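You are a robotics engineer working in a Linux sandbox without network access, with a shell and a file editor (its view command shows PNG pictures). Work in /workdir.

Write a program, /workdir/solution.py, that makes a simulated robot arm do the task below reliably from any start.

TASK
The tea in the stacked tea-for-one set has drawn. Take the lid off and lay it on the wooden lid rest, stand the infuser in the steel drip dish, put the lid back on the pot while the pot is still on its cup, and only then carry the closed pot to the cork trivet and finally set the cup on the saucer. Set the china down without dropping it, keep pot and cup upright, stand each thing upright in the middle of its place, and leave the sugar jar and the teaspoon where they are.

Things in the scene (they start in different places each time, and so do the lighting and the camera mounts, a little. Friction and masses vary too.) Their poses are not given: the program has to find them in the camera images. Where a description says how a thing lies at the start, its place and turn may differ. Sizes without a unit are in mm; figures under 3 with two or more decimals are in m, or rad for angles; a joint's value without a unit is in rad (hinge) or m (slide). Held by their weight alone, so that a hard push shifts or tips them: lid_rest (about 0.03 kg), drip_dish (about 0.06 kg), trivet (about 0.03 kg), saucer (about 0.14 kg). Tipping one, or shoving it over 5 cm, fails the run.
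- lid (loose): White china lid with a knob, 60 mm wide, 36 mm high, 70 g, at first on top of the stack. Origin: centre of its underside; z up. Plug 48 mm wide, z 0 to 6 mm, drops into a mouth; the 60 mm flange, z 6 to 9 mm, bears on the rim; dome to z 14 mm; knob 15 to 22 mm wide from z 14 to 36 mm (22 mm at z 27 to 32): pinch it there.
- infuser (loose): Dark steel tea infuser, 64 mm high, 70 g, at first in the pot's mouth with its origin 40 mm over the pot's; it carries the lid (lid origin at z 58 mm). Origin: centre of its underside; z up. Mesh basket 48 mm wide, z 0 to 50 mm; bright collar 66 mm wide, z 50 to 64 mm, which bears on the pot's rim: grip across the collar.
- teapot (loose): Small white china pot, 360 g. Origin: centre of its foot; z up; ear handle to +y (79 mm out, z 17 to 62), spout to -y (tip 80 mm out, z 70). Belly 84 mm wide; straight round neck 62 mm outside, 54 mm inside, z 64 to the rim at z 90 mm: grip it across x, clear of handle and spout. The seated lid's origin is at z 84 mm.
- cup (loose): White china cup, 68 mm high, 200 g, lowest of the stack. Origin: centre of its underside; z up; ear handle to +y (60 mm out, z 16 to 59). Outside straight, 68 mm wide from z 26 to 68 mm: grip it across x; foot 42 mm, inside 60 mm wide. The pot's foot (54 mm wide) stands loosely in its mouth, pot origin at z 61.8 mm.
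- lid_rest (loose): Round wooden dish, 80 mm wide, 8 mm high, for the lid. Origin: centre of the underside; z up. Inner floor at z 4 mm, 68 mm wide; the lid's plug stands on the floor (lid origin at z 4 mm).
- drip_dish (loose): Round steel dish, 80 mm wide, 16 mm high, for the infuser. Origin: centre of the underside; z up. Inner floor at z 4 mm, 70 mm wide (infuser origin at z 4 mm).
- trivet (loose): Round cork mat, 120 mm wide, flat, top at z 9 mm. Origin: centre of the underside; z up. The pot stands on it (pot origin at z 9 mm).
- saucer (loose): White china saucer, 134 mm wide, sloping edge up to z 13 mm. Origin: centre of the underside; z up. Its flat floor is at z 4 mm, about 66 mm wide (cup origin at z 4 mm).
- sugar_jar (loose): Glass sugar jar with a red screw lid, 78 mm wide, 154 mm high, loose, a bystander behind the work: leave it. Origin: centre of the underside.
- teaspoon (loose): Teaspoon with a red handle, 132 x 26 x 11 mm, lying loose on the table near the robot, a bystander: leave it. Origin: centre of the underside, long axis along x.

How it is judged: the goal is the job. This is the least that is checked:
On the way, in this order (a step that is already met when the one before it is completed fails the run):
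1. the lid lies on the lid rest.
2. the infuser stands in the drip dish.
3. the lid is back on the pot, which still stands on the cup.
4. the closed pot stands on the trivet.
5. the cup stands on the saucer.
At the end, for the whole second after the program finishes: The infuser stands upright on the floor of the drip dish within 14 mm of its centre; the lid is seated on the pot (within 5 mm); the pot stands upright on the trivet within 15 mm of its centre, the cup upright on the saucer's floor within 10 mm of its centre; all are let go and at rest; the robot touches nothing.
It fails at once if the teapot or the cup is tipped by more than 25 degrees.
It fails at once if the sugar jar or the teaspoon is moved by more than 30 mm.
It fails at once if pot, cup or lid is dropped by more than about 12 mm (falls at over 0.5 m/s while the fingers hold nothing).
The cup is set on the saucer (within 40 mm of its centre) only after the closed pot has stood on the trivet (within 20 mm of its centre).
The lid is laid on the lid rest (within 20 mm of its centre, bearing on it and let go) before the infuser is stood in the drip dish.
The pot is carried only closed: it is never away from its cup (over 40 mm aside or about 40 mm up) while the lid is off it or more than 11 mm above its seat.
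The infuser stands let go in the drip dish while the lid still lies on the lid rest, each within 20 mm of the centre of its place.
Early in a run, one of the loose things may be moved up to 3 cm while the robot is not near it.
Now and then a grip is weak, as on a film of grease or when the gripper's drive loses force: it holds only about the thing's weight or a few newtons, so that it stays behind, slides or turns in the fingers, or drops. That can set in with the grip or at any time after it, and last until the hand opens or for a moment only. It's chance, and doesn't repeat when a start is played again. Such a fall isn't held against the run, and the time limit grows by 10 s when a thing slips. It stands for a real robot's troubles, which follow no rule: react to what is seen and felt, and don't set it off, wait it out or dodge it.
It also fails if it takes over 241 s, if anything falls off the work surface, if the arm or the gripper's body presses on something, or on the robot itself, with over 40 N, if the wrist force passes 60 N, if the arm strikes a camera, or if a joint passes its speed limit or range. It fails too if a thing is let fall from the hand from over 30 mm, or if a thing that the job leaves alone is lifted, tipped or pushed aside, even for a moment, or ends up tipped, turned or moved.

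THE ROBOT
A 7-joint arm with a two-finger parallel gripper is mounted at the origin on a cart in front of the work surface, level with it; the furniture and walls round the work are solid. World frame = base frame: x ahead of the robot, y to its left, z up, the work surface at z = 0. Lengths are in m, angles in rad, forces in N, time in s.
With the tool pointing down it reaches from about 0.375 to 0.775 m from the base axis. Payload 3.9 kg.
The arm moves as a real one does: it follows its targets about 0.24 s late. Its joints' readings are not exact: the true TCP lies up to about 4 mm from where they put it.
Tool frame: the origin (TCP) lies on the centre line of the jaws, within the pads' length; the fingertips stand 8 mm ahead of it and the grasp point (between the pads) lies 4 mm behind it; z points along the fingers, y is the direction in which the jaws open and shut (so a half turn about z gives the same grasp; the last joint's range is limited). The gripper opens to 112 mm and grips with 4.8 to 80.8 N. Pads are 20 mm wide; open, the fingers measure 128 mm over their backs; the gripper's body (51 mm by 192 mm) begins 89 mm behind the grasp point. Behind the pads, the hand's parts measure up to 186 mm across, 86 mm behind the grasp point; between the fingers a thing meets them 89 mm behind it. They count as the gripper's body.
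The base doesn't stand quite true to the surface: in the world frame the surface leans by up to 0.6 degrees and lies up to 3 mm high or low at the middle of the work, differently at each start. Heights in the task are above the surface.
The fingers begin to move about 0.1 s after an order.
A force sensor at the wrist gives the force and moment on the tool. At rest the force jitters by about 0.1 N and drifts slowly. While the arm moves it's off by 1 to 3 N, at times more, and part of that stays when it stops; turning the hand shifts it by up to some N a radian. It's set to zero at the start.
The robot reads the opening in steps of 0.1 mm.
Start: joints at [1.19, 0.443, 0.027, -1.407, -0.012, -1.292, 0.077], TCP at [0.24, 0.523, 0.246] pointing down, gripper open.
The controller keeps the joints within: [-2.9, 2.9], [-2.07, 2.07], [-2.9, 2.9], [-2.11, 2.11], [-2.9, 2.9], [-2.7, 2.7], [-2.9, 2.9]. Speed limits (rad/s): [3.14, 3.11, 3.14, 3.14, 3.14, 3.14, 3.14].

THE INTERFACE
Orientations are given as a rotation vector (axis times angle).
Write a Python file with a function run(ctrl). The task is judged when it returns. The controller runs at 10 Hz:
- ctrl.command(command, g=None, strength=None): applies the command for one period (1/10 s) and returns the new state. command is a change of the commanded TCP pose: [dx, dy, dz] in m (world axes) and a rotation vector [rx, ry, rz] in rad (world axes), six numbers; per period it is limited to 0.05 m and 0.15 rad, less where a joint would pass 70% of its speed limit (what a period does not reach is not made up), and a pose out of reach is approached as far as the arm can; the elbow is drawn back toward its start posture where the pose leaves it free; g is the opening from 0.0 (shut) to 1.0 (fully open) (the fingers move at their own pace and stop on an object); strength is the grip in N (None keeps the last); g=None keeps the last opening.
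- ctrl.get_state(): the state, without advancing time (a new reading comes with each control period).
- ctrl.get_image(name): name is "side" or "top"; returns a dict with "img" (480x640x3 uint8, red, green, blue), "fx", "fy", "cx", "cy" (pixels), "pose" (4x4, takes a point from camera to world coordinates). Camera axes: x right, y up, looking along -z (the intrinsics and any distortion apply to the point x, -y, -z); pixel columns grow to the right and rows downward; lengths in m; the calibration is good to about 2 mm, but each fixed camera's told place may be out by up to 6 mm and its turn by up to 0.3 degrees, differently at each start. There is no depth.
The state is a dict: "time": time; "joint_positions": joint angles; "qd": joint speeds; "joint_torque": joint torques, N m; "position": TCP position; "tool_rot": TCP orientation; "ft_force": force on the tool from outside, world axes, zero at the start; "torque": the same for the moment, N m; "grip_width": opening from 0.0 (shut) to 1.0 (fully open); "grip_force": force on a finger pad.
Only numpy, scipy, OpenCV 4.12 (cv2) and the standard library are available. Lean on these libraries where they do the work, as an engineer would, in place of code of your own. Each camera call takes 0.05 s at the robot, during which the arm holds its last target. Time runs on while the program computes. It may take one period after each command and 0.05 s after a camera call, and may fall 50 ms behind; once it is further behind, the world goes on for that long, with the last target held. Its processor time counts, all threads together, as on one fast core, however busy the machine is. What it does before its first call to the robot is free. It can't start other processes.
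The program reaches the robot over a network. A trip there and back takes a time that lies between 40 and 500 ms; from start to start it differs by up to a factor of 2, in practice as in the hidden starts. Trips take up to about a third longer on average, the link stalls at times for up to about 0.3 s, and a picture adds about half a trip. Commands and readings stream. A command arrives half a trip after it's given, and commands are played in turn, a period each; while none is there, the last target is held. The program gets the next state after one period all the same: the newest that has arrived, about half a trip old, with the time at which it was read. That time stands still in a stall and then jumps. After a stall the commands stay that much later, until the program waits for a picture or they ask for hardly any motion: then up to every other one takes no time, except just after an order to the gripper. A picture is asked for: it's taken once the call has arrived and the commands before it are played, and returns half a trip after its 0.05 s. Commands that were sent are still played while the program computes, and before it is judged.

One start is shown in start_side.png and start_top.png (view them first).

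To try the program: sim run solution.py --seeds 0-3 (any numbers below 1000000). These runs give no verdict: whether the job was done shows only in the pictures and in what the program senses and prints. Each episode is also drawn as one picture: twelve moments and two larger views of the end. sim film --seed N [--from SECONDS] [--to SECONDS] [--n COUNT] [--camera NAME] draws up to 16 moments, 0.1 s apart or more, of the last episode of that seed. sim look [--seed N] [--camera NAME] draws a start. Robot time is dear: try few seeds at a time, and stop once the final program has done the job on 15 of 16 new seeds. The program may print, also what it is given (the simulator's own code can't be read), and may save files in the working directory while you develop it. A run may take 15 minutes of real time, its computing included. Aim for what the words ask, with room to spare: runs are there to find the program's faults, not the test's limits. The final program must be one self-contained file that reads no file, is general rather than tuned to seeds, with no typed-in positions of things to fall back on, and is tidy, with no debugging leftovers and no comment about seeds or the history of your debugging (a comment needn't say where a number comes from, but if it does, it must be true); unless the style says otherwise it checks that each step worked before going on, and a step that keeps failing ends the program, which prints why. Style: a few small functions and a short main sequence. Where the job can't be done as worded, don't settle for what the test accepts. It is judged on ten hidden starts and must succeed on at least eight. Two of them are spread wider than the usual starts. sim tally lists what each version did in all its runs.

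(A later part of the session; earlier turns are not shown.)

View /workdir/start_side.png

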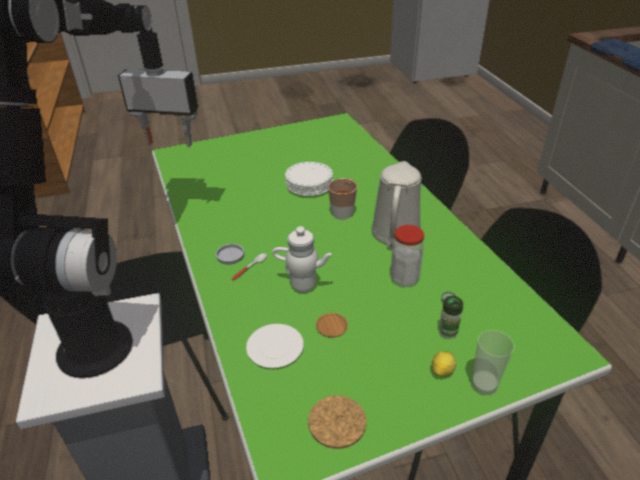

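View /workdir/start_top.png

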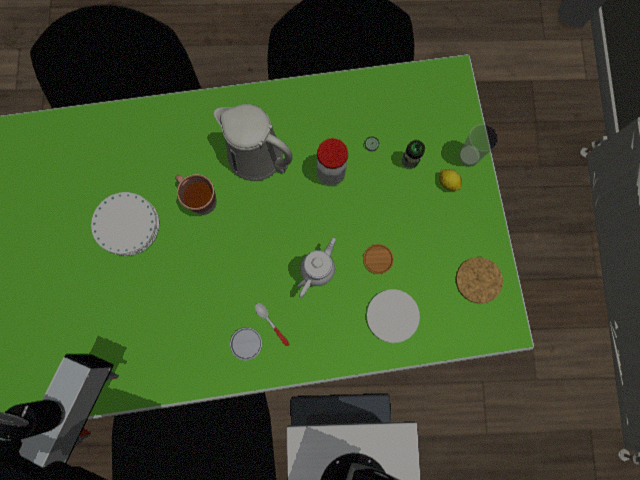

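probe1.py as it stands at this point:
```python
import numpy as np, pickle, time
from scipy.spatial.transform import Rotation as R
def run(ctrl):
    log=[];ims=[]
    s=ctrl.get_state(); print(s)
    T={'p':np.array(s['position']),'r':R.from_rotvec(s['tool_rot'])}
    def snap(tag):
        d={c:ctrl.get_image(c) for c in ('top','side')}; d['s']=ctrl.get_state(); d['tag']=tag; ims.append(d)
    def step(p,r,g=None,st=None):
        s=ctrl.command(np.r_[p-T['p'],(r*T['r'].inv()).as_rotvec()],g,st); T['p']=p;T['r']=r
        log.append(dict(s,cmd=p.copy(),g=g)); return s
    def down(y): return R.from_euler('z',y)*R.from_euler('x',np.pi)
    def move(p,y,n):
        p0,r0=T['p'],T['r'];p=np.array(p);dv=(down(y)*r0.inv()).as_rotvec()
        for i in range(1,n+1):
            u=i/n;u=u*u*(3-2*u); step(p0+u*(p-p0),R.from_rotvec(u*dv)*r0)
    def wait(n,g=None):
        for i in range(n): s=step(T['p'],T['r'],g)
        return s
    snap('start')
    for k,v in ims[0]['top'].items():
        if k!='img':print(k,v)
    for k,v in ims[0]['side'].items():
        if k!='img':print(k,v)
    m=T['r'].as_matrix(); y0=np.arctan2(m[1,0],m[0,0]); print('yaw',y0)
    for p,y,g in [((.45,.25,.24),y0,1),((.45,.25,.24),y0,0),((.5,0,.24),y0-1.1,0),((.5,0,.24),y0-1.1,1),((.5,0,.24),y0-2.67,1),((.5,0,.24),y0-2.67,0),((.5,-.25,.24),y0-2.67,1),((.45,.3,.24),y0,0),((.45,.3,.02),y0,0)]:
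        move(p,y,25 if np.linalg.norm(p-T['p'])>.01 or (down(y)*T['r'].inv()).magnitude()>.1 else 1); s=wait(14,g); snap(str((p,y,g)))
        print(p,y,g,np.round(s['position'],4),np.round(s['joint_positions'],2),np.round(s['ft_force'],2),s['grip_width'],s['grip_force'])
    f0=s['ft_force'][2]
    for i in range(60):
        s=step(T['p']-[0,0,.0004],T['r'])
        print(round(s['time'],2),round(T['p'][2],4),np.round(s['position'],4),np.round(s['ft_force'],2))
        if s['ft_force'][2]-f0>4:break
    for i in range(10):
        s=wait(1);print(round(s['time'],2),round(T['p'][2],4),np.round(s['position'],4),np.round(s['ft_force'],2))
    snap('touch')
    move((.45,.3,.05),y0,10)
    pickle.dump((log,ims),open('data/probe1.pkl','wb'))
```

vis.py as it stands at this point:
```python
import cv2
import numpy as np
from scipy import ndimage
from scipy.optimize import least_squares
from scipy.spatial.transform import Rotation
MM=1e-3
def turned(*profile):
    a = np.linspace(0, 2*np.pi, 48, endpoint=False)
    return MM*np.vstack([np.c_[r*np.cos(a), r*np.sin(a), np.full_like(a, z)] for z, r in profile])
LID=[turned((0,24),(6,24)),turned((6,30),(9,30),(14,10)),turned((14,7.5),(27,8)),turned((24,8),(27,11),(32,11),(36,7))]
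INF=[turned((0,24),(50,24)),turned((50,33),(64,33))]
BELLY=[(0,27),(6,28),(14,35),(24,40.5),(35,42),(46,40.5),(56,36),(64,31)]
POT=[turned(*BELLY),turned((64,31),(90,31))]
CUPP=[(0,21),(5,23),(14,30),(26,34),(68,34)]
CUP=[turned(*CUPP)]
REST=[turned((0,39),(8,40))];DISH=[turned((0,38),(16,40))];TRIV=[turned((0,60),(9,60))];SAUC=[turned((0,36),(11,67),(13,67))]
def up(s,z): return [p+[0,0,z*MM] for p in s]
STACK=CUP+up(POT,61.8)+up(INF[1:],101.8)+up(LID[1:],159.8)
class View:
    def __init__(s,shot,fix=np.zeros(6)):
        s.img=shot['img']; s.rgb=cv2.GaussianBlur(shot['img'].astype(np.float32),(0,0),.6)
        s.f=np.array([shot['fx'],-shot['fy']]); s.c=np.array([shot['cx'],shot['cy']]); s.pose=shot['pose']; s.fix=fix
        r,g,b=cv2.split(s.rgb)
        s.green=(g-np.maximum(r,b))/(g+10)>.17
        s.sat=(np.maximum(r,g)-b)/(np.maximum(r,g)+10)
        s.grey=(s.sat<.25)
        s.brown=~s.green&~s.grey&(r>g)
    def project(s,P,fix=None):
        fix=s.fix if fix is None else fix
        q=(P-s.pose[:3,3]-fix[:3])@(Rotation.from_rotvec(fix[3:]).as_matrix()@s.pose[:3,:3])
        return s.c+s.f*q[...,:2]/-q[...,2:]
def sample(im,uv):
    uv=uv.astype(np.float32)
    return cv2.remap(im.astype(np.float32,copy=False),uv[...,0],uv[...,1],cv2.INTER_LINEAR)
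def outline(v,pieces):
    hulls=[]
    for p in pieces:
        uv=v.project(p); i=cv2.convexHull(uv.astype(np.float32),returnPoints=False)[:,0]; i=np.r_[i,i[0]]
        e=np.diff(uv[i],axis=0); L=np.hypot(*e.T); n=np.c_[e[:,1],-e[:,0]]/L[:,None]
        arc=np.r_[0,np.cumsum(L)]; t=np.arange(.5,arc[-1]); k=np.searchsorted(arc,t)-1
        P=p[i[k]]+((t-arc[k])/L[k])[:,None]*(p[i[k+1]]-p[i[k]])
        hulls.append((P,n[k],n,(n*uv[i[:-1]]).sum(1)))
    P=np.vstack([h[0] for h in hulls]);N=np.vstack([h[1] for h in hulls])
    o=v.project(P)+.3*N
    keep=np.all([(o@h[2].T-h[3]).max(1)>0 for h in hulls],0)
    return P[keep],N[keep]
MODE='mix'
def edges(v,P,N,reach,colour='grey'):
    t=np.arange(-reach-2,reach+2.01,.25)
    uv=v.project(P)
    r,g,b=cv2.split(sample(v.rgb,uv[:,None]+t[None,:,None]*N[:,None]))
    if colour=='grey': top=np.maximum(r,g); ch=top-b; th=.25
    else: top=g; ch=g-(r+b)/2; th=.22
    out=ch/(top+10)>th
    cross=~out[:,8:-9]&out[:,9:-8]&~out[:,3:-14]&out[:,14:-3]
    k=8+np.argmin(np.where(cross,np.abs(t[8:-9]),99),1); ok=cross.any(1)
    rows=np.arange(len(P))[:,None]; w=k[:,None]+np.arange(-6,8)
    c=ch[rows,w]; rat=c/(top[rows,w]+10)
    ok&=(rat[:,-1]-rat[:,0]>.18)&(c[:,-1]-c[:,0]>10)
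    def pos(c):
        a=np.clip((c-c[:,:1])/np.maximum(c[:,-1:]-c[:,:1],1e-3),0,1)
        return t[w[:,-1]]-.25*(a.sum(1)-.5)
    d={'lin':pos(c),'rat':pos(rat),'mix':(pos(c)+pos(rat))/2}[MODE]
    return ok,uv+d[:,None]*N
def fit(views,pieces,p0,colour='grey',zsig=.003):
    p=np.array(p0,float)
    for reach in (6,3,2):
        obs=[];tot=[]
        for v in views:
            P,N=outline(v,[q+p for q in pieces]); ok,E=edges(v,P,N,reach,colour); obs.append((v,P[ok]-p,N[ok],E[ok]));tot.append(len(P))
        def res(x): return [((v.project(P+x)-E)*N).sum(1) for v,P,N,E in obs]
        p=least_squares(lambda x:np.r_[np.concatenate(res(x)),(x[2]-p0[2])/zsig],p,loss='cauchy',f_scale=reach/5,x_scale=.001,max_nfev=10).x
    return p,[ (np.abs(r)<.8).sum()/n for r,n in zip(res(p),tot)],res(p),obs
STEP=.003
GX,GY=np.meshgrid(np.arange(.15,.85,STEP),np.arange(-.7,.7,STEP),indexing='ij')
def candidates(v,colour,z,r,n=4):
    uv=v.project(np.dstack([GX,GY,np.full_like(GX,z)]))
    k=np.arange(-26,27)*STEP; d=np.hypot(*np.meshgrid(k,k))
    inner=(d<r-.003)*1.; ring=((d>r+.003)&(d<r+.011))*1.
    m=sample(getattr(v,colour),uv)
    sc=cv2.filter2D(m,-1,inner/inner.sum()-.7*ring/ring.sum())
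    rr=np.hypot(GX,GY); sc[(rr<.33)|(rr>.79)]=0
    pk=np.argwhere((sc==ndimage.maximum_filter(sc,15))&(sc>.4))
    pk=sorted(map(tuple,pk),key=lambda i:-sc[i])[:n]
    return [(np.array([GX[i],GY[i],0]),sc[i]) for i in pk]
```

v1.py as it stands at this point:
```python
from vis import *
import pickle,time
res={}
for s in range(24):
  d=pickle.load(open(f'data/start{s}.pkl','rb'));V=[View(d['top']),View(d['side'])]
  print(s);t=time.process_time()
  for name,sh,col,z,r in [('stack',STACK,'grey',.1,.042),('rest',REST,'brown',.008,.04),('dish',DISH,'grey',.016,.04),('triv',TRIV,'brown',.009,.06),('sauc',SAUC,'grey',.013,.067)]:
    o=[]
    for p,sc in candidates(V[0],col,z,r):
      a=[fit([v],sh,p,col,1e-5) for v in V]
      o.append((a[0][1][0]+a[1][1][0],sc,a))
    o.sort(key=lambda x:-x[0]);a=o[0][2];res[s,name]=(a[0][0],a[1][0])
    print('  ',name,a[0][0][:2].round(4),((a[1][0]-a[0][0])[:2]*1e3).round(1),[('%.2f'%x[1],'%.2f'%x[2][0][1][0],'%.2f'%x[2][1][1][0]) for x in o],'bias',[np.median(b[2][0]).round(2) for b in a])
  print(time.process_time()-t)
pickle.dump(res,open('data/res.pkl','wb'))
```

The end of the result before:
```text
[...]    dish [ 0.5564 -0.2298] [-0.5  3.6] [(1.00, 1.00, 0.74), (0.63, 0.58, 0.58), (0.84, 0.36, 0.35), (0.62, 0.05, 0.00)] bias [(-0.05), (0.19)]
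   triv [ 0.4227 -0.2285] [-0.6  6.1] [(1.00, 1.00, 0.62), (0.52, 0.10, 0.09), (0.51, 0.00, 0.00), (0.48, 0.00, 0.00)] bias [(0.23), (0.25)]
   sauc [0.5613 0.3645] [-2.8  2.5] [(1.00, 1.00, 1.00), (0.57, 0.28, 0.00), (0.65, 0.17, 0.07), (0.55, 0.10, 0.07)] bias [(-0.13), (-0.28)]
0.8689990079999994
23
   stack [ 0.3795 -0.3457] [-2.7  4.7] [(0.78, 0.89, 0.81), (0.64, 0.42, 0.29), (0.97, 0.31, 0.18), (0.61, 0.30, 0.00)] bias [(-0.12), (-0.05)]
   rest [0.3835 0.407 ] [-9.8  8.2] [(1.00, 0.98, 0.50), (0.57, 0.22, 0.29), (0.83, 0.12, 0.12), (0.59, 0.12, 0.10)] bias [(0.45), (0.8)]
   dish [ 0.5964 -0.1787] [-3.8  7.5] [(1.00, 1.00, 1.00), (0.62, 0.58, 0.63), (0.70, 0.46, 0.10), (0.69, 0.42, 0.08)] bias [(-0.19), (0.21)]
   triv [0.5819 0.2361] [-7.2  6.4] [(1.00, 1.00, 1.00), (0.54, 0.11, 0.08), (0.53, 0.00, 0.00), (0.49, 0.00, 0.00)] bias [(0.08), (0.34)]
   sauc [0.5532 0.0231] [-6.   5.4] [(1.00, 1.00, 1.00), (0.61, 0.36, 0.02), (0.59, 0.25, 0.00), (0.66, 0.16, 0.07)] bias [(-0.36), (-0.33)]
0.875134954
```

```bash
cd /workdir; cat > v2.py <<'E'
from vis import *
import vis,pickle,itertools
log,ims=pickle.load(open('data/probe1.pkl','rb'))
def box(d): return MM*np.array(list(itertools.product((-d[0],d[0]),(-d[1],d[1]),(-d[2],-d[3]))))
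for vis.MODE in ('rat','mix','lin'):
  x=np.r_[np.zeros(12),25.5,96,93,190]
  for reach in (7,4,2,2):
    obs=[]
    for d in ims[1:]:
      R=Rotation.from_rotvec(d['s']['tool_rot']);p=d['s']['position']
      for j,c in enumerate(('top','side')):
        v=View(d[c],x[6*j:6*j+6]);P,N=outline(v,[R.apply(box(x[12:]))+p]);ok,E=edges(v,P,N,reach,'b')
        L=R.inv().apply(P[ok]-p)/MM
        obs.append((j,v,R,p,np.c_[L[:,0]/x[12],L[:,1]/x[13],(-L[:,2]-x[14])/(x[15]-x[14])],N[ok],E[ok],P))
    def res(x): return [((v.project(R.apply(MM*np.c_[L[:,0]*x[12],L[:,1]*x[13],-x[14]-L[:,2]*(x[15]-x[14])])+p,x[6*j:6*j+6])-E)*N).sum(1) for j,v,R,p,L,N,E,_ in obs]
    x=least_squares(lambda x:np.r_[np.concatenate(res(x)),x[:12]/.01],x,loss='cauchy',f_scale=reach/5,x_scale=np.r_[[.001]*12,[1]*4]).x
  print(vis.MODE,(x[:12]*1e3).round(1),x[12:].round(1));print([(len(r),float(np.median(np.abs(r)).round(2))) for r in res(x)])
out=[]
for (j,v,R,p,L,N,E,P),r in list(zip(obs,res(x)))[2:18]:
  u=v.project(p+[0,0,.13]);M=np.array([[4,0,240-4*u[0]],[0,4,240-4*u[1]]])
  im=cv2.warpAffine(v.img[...,::-1],M,(480,480),flags=cv2.INTER_CUBIC)
  for q in v.project(P): im[tuple(np.clip(np.round(M@np.r_[q,1]).astype(int)[::-1],0,479))]=(0,255,255)
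  for q,e in zip(E,r): cv2.circle(im,tuple(np.round(M@np.r_[q,1]).astype(int)),1,(255,0,255) if abs(e)<.8 else (0,0,255),-1)
  out.append(im)
cv2.imwrite('m.png',np.vstack([np.hstack(out[i:i+4]) for i in range(0,16,4)]))
E
python3 v2.py
```

View /workdir/m.png

```text
rat [ 2.  -2.5 -3.5 -5.1 -2.1 -5.3 -8.4 -3.  -0.2  0.2 -2.  -4.1] [ 25.3  93.   99.5 199.6]
[(143, 0.23), (86, 0.62), (144, 0.22), (87, 0.31), (125, 0.14), (149, 0.33), (124, 0.21), (125, 0.31), (82, 0.22), (217, 0.11), (82, 0.23), (205, 0.13), (82, 0.34), (191, 0.14), (158, 0.24), (66, 0.39), (136, 0.2), (150, 0.17), (139, 0.2), (152, 0.15)]
mix [ 2.  -2.4 -3.3 -5.1 -2.1 -5.3 -8.4 -3.4  0.1  0.1 -1.8 -4.1] [ 25.3  93.5  98.8 199.3]
[(144, 0.2), (89, 0.55), (144, 0.2), (88, 0.33), (125, 0.12), (150, 0.26), (122, 0.16), (125, 0.26), (82, 0.2), (217, 0.11), (82, 0.2), (206, 0.14), (82, 0.32), (191, 0.13), (160, 0.2), (67, 0.4), (138, 0.19), (150, 0.16), (140, 0.19), (153, 0.16)]
lin [ 2.1 -2.5 -2.8 -5.  -2.  -5.2 -8.2 -3.9  0.7  0.  -1.4 -4.1] [ 25.4  94.1  98.3 199.4]
[(143, 0.17), (90, 0.48), (144, 0.18), (88, 0.31), (127, 0.11), (151, 0.3), (124, 0.14), (127, 0.3), (83, 0.2), (215, 0.11), (82, 0.17), (205, 0.14), (82, 0.27), (191, 0.12), (160, 0.17), (67, 0.4), (139, 0.18), (152, 0.15), (140, 0.17), (156, 0.13)]
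```

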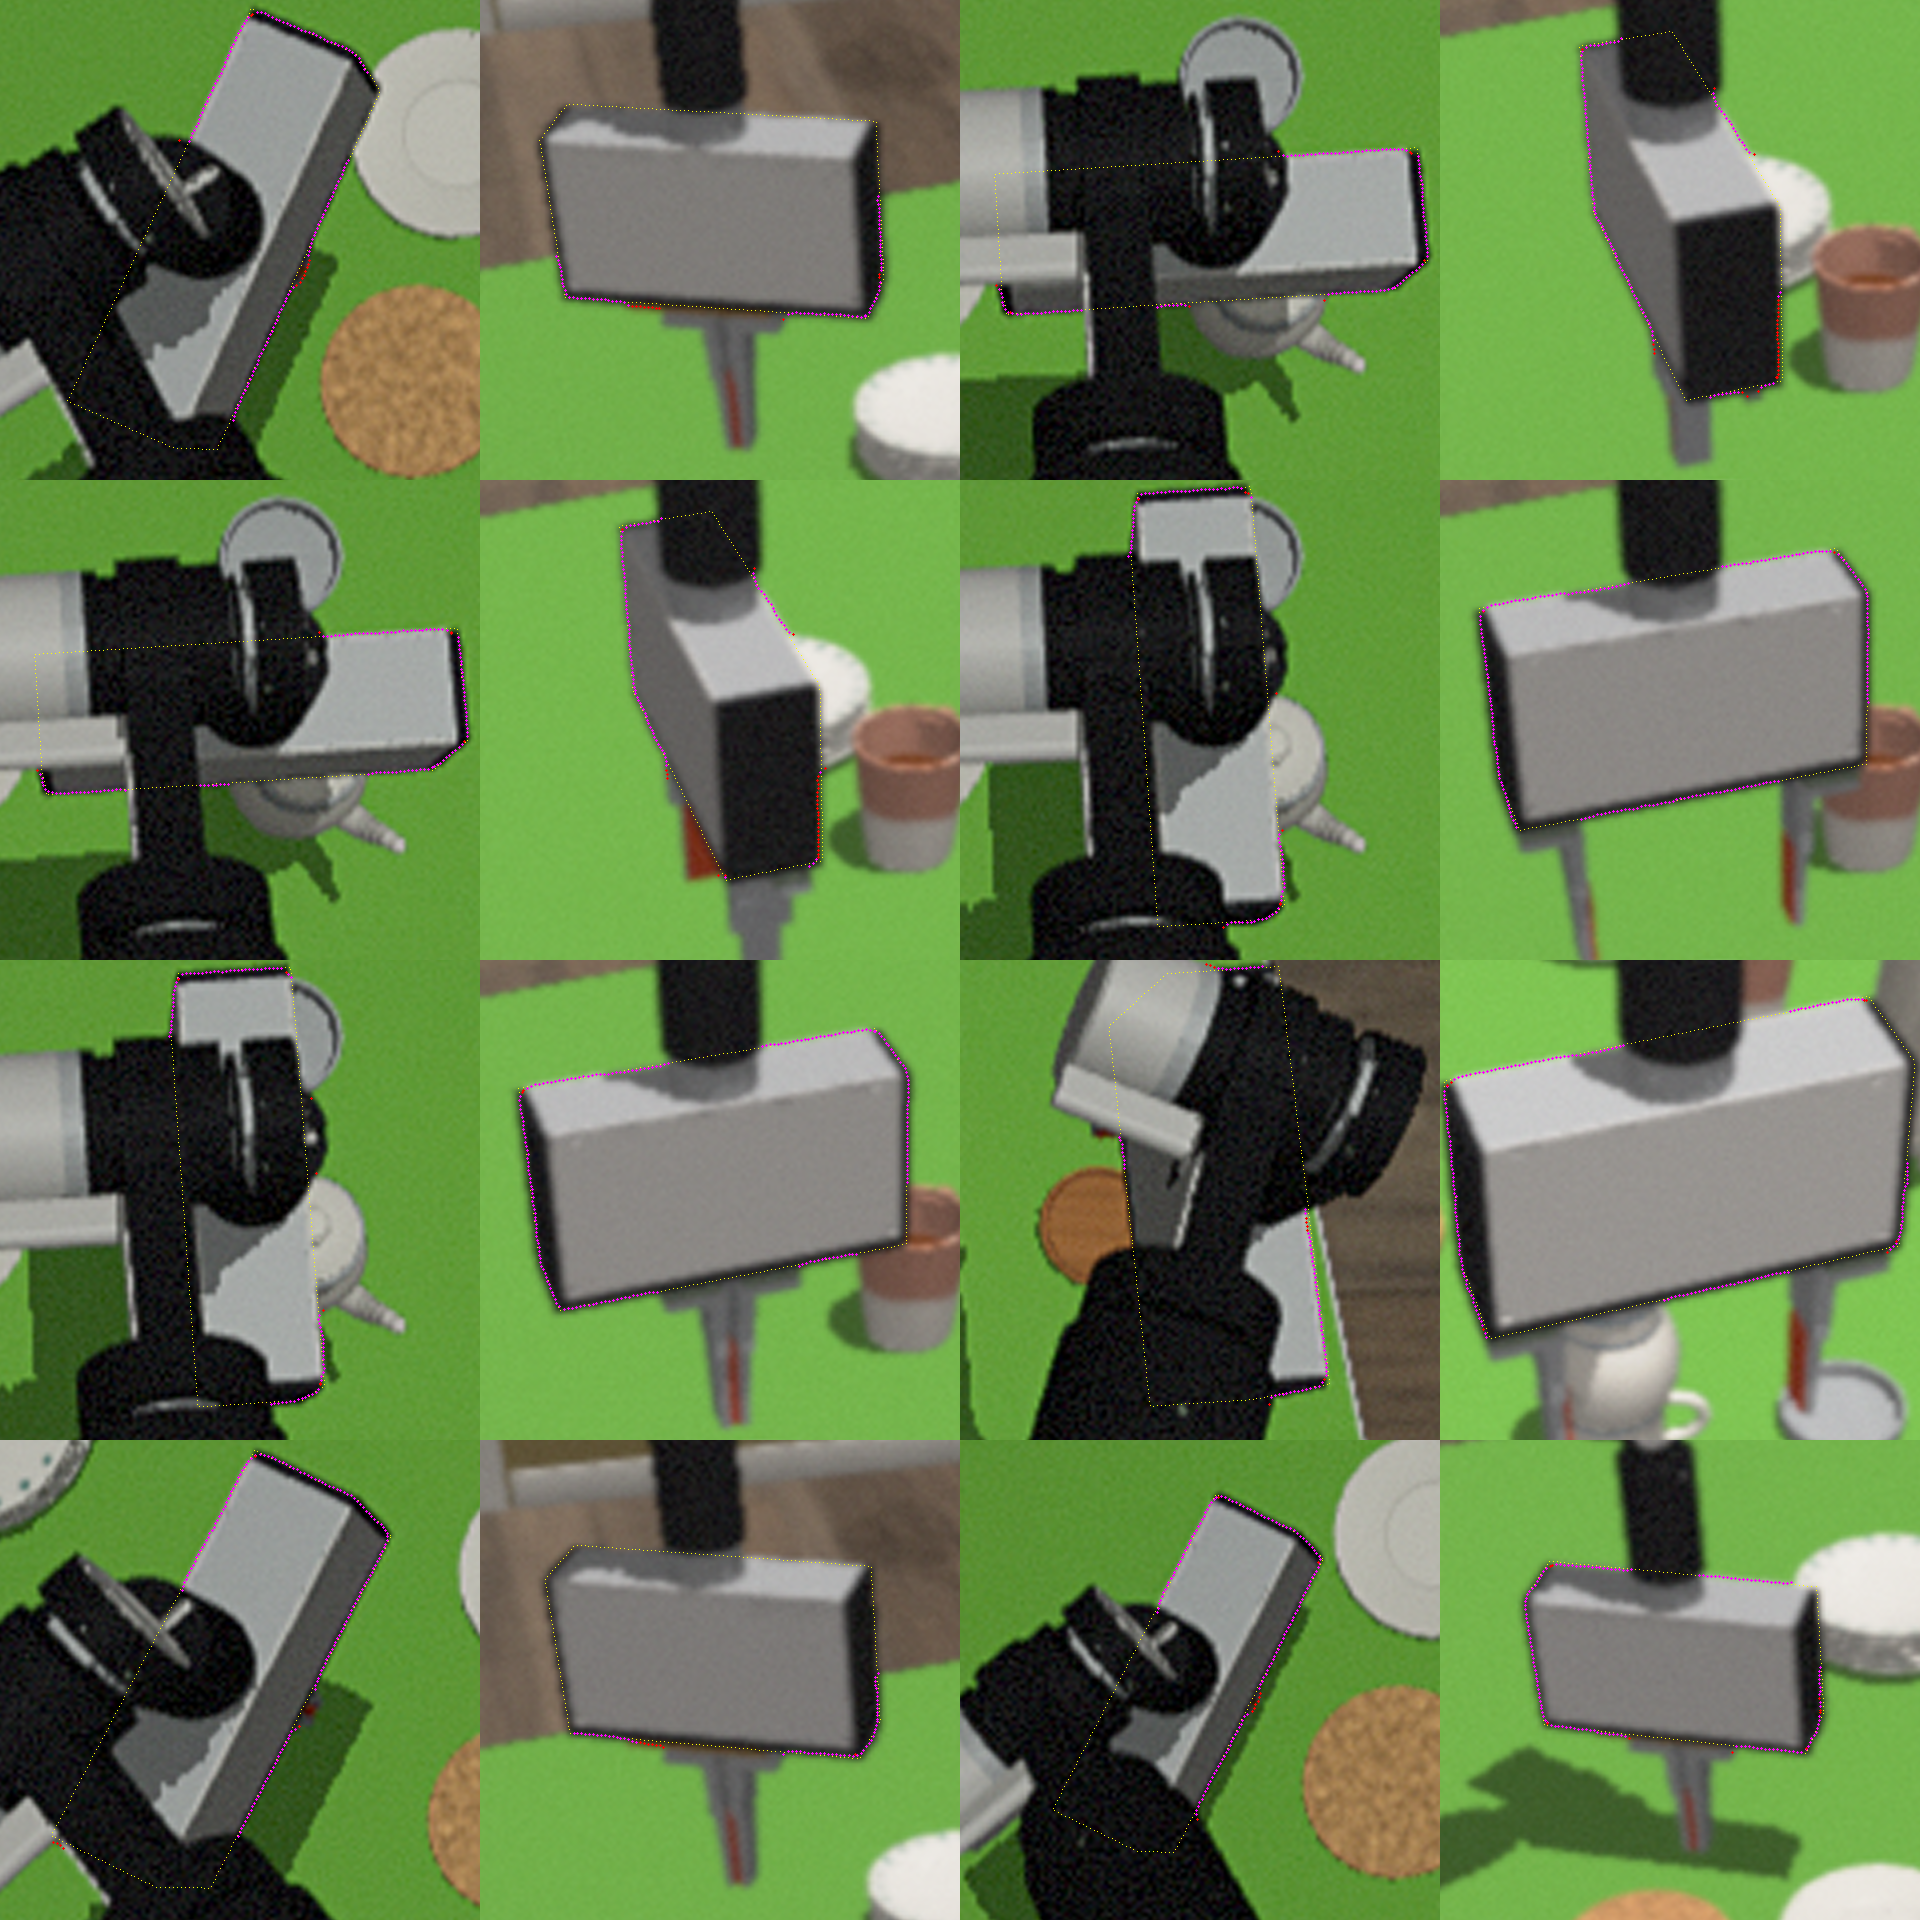

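```bash
cd /workdir; python3 - <<'E'
t=open('vis.py').read()
a=t.index("MODE='mix'");b=t.index('def fit(')
t=t[:a]+'''def edges(v,P,N,reach,colour='grey'):
    t=np.arange(-reach-2,reach+2.01,.25)
    uv=v.project(P)
    r,g,b=cv2.split(sample(v.rgb,uv[:,None]+t[None,:,None]*N[:,None]))
    top=np.maximum(r,g)
    ch=top-b if colour=='grey' else g-(r+b)/2
    sat=ch/(top+10)
    rise=ndimage.gaussian_filter1d(ch,1.6,axis=1,order=1)
    a,m,c=rise[:,7:-9],rise[:,8:-8],rise[:,9:-7]
    good=(m>=a)&(m>c)&(m>1.2)&(sat[:,1:-15]<.25)&(sat[:,15:-1]-sat[:,1:-15]>.2)
    k=np.argmin(np.where(good,np.abs(t[8:-8]),99),1);i=np.arange(len(P)),k
    d=t[8+k]+.125*(c[i]-a[i])/np.maximum(2*m[i]-a[i]-c[i],1e-6)
    return good.any(1),uv+d[:,None]*N
'''+t[b:]
open('vis.py','w').write(t)
E
sed -i "s/('rat','mix','lin')/('g',)/" v2.py; python3 v2.py
cat > v3.py <<'E'
from vis import *
import pickle
res=pickle.load(open('data/res.pkl','rb'))
D={s:pickle.load(open(f'data/start{s}.pkl','rb')) for s in range(24)}
V={s:[View(d['top']),View(d['side'])] for s,d in D.items()}
def stack(x):
    return [turned((0,21),(6,x[0]),(14,x[1]),(26,34),(68,34))]+up([turned((0,27),(6.2,30),(14,x[2]),(24,x[3]),(34,x[4]),(44,x[5]),(54,x[6]),(64,31)),turned((64,31),(90,31))],61.8)+up(INF[1:],101.8)+up(LID[1:],159.8)
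def run(name,f,x,col):
  x=np.r_[x,0,0]
  for it in range(4):
    A=[];B=[]
    for s in range(24):
      for j in (0,1):
        v=V[s][j];sh=f(x);p,_,r,obs=fit([v],sh,res[s,name][j],col,1e-5);_,P,N,E=obs[0]
        # numeric derivative through nearest outline point
        u=v.project(P+p);J=[]
        for k in range(len(x)-2):
          y=x.copy();y[k]+=.7;P2,N2=outline(v,[q+p for q in f(y)]);u2=v.project(P2)
          i=np.argmin(((u[:,None]-u2)**2).sum(2),1);J.append(((u2[i]-u)*N).sum(1)/.7)
        J=np.c_[np.array(J).T,np.full(len(P),j==0),np.full(len(P),j==1)];r=r[0];w=1/np.sqrt(1+(r/.4)**2)
        Q=np.linalg.qr(N*w[:,None])[0];J=J*w[:,None];r=r*w
        A.append(J-Q@(Q.T@J));B.append(r-Q@(Q.T@r))
    A=np.vstack(A);B=np.concatenate(B);x=x-np.linalg.solve(A.T@A+.5*np.eye(len(x)),A.T@B);print(name,x.round(2),B.std().round(3))
run('stack',stack,[24,30,35,40.5,42,41,37],'grey')
run('rest',lambda x:[turned((0,x[0]),(8,40))],[39.],'brown')
run('dish',lambda x:[turned((0,x[0]),(16,40))],[38.],'grey')
run('triv',lambda x:[turned((0,x[0]),(9,60))],[60.],'brown')
run('sauc',lambda x:[turned((0,36),(x[0],67),(13,67))],[11.],'grey')
E
python3 v3.py
```

```text
g [ 2.1 -2.4 -2.  -5.2 -2.2 -5.5 -6.2 -3.2  0.1  0.6 -0.7 -2.9] [ 25.5  94.9  98.1 199.9]
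[(143, 0.16), (91, 0.23), (144, 0.15), (88, 0.17), (126, 0.15), (147, 0.27), (124, 0.17), (127, 0.27), (81, 0.29), (219, 0.11), (81, 0.24), (207, 0.1), (84, 0.19), (191, 0.13), (162, 0.15), (69, 0.31), (140, 0.14), (154, 0.16), (139, 0.16), (156, 0.16)]
stack [2.400e+01 3.076e+01 3.530e+01 4.124e+01 4.188e+01 4.105e+01 3.722e+01
 7.000e-02 2.000e-02] 0.209
stack [2.399e+01 3.109e+01 3.625e+01 4.141e+01 4.180e+01 4.108e+01 3.726e+01
 1.300e-01 4.000e-02] 0.205
stack [23.99 31.26 37.44 41.44 41.8  41.08 37.31  0.18  0.06] 0.207
stack [23.94 31.36 38.17 41.44 41.82 41.07 37.33  0.23  0.08] 0.206
rest [39.12 -0.22 -0.39] 0.13
rest [39.2  -0.44 -0.79] 0.13
rest [39.27 -0.66 -1.19] 0.129
rest [39.33 -0.9  -1.61] 0.128
dish [38.04  0.13 -0.06] 0.187
dish [38.07  0.25 -0.12] 0.187
dish [38.1   0.37 -0.18] 0.188
dish [38.12  0.49 -0.24] 0.188
triv [60.15 -0.1  -0.21] 0.148
triv [60.28 -0.22 -0.44] 0.145
triv [60.41 -0.35 -0.69] 0.142
triv [60.54 -0.51 -0.95] 0.137
sauc [9.89 0.12 0.14] 0.15
sauc [9.35 0.24 0.28] 0.155
sauc [9.05 0.35 0.43] 0.158
sauc [8.91 0.47 0.58] 0.16
```

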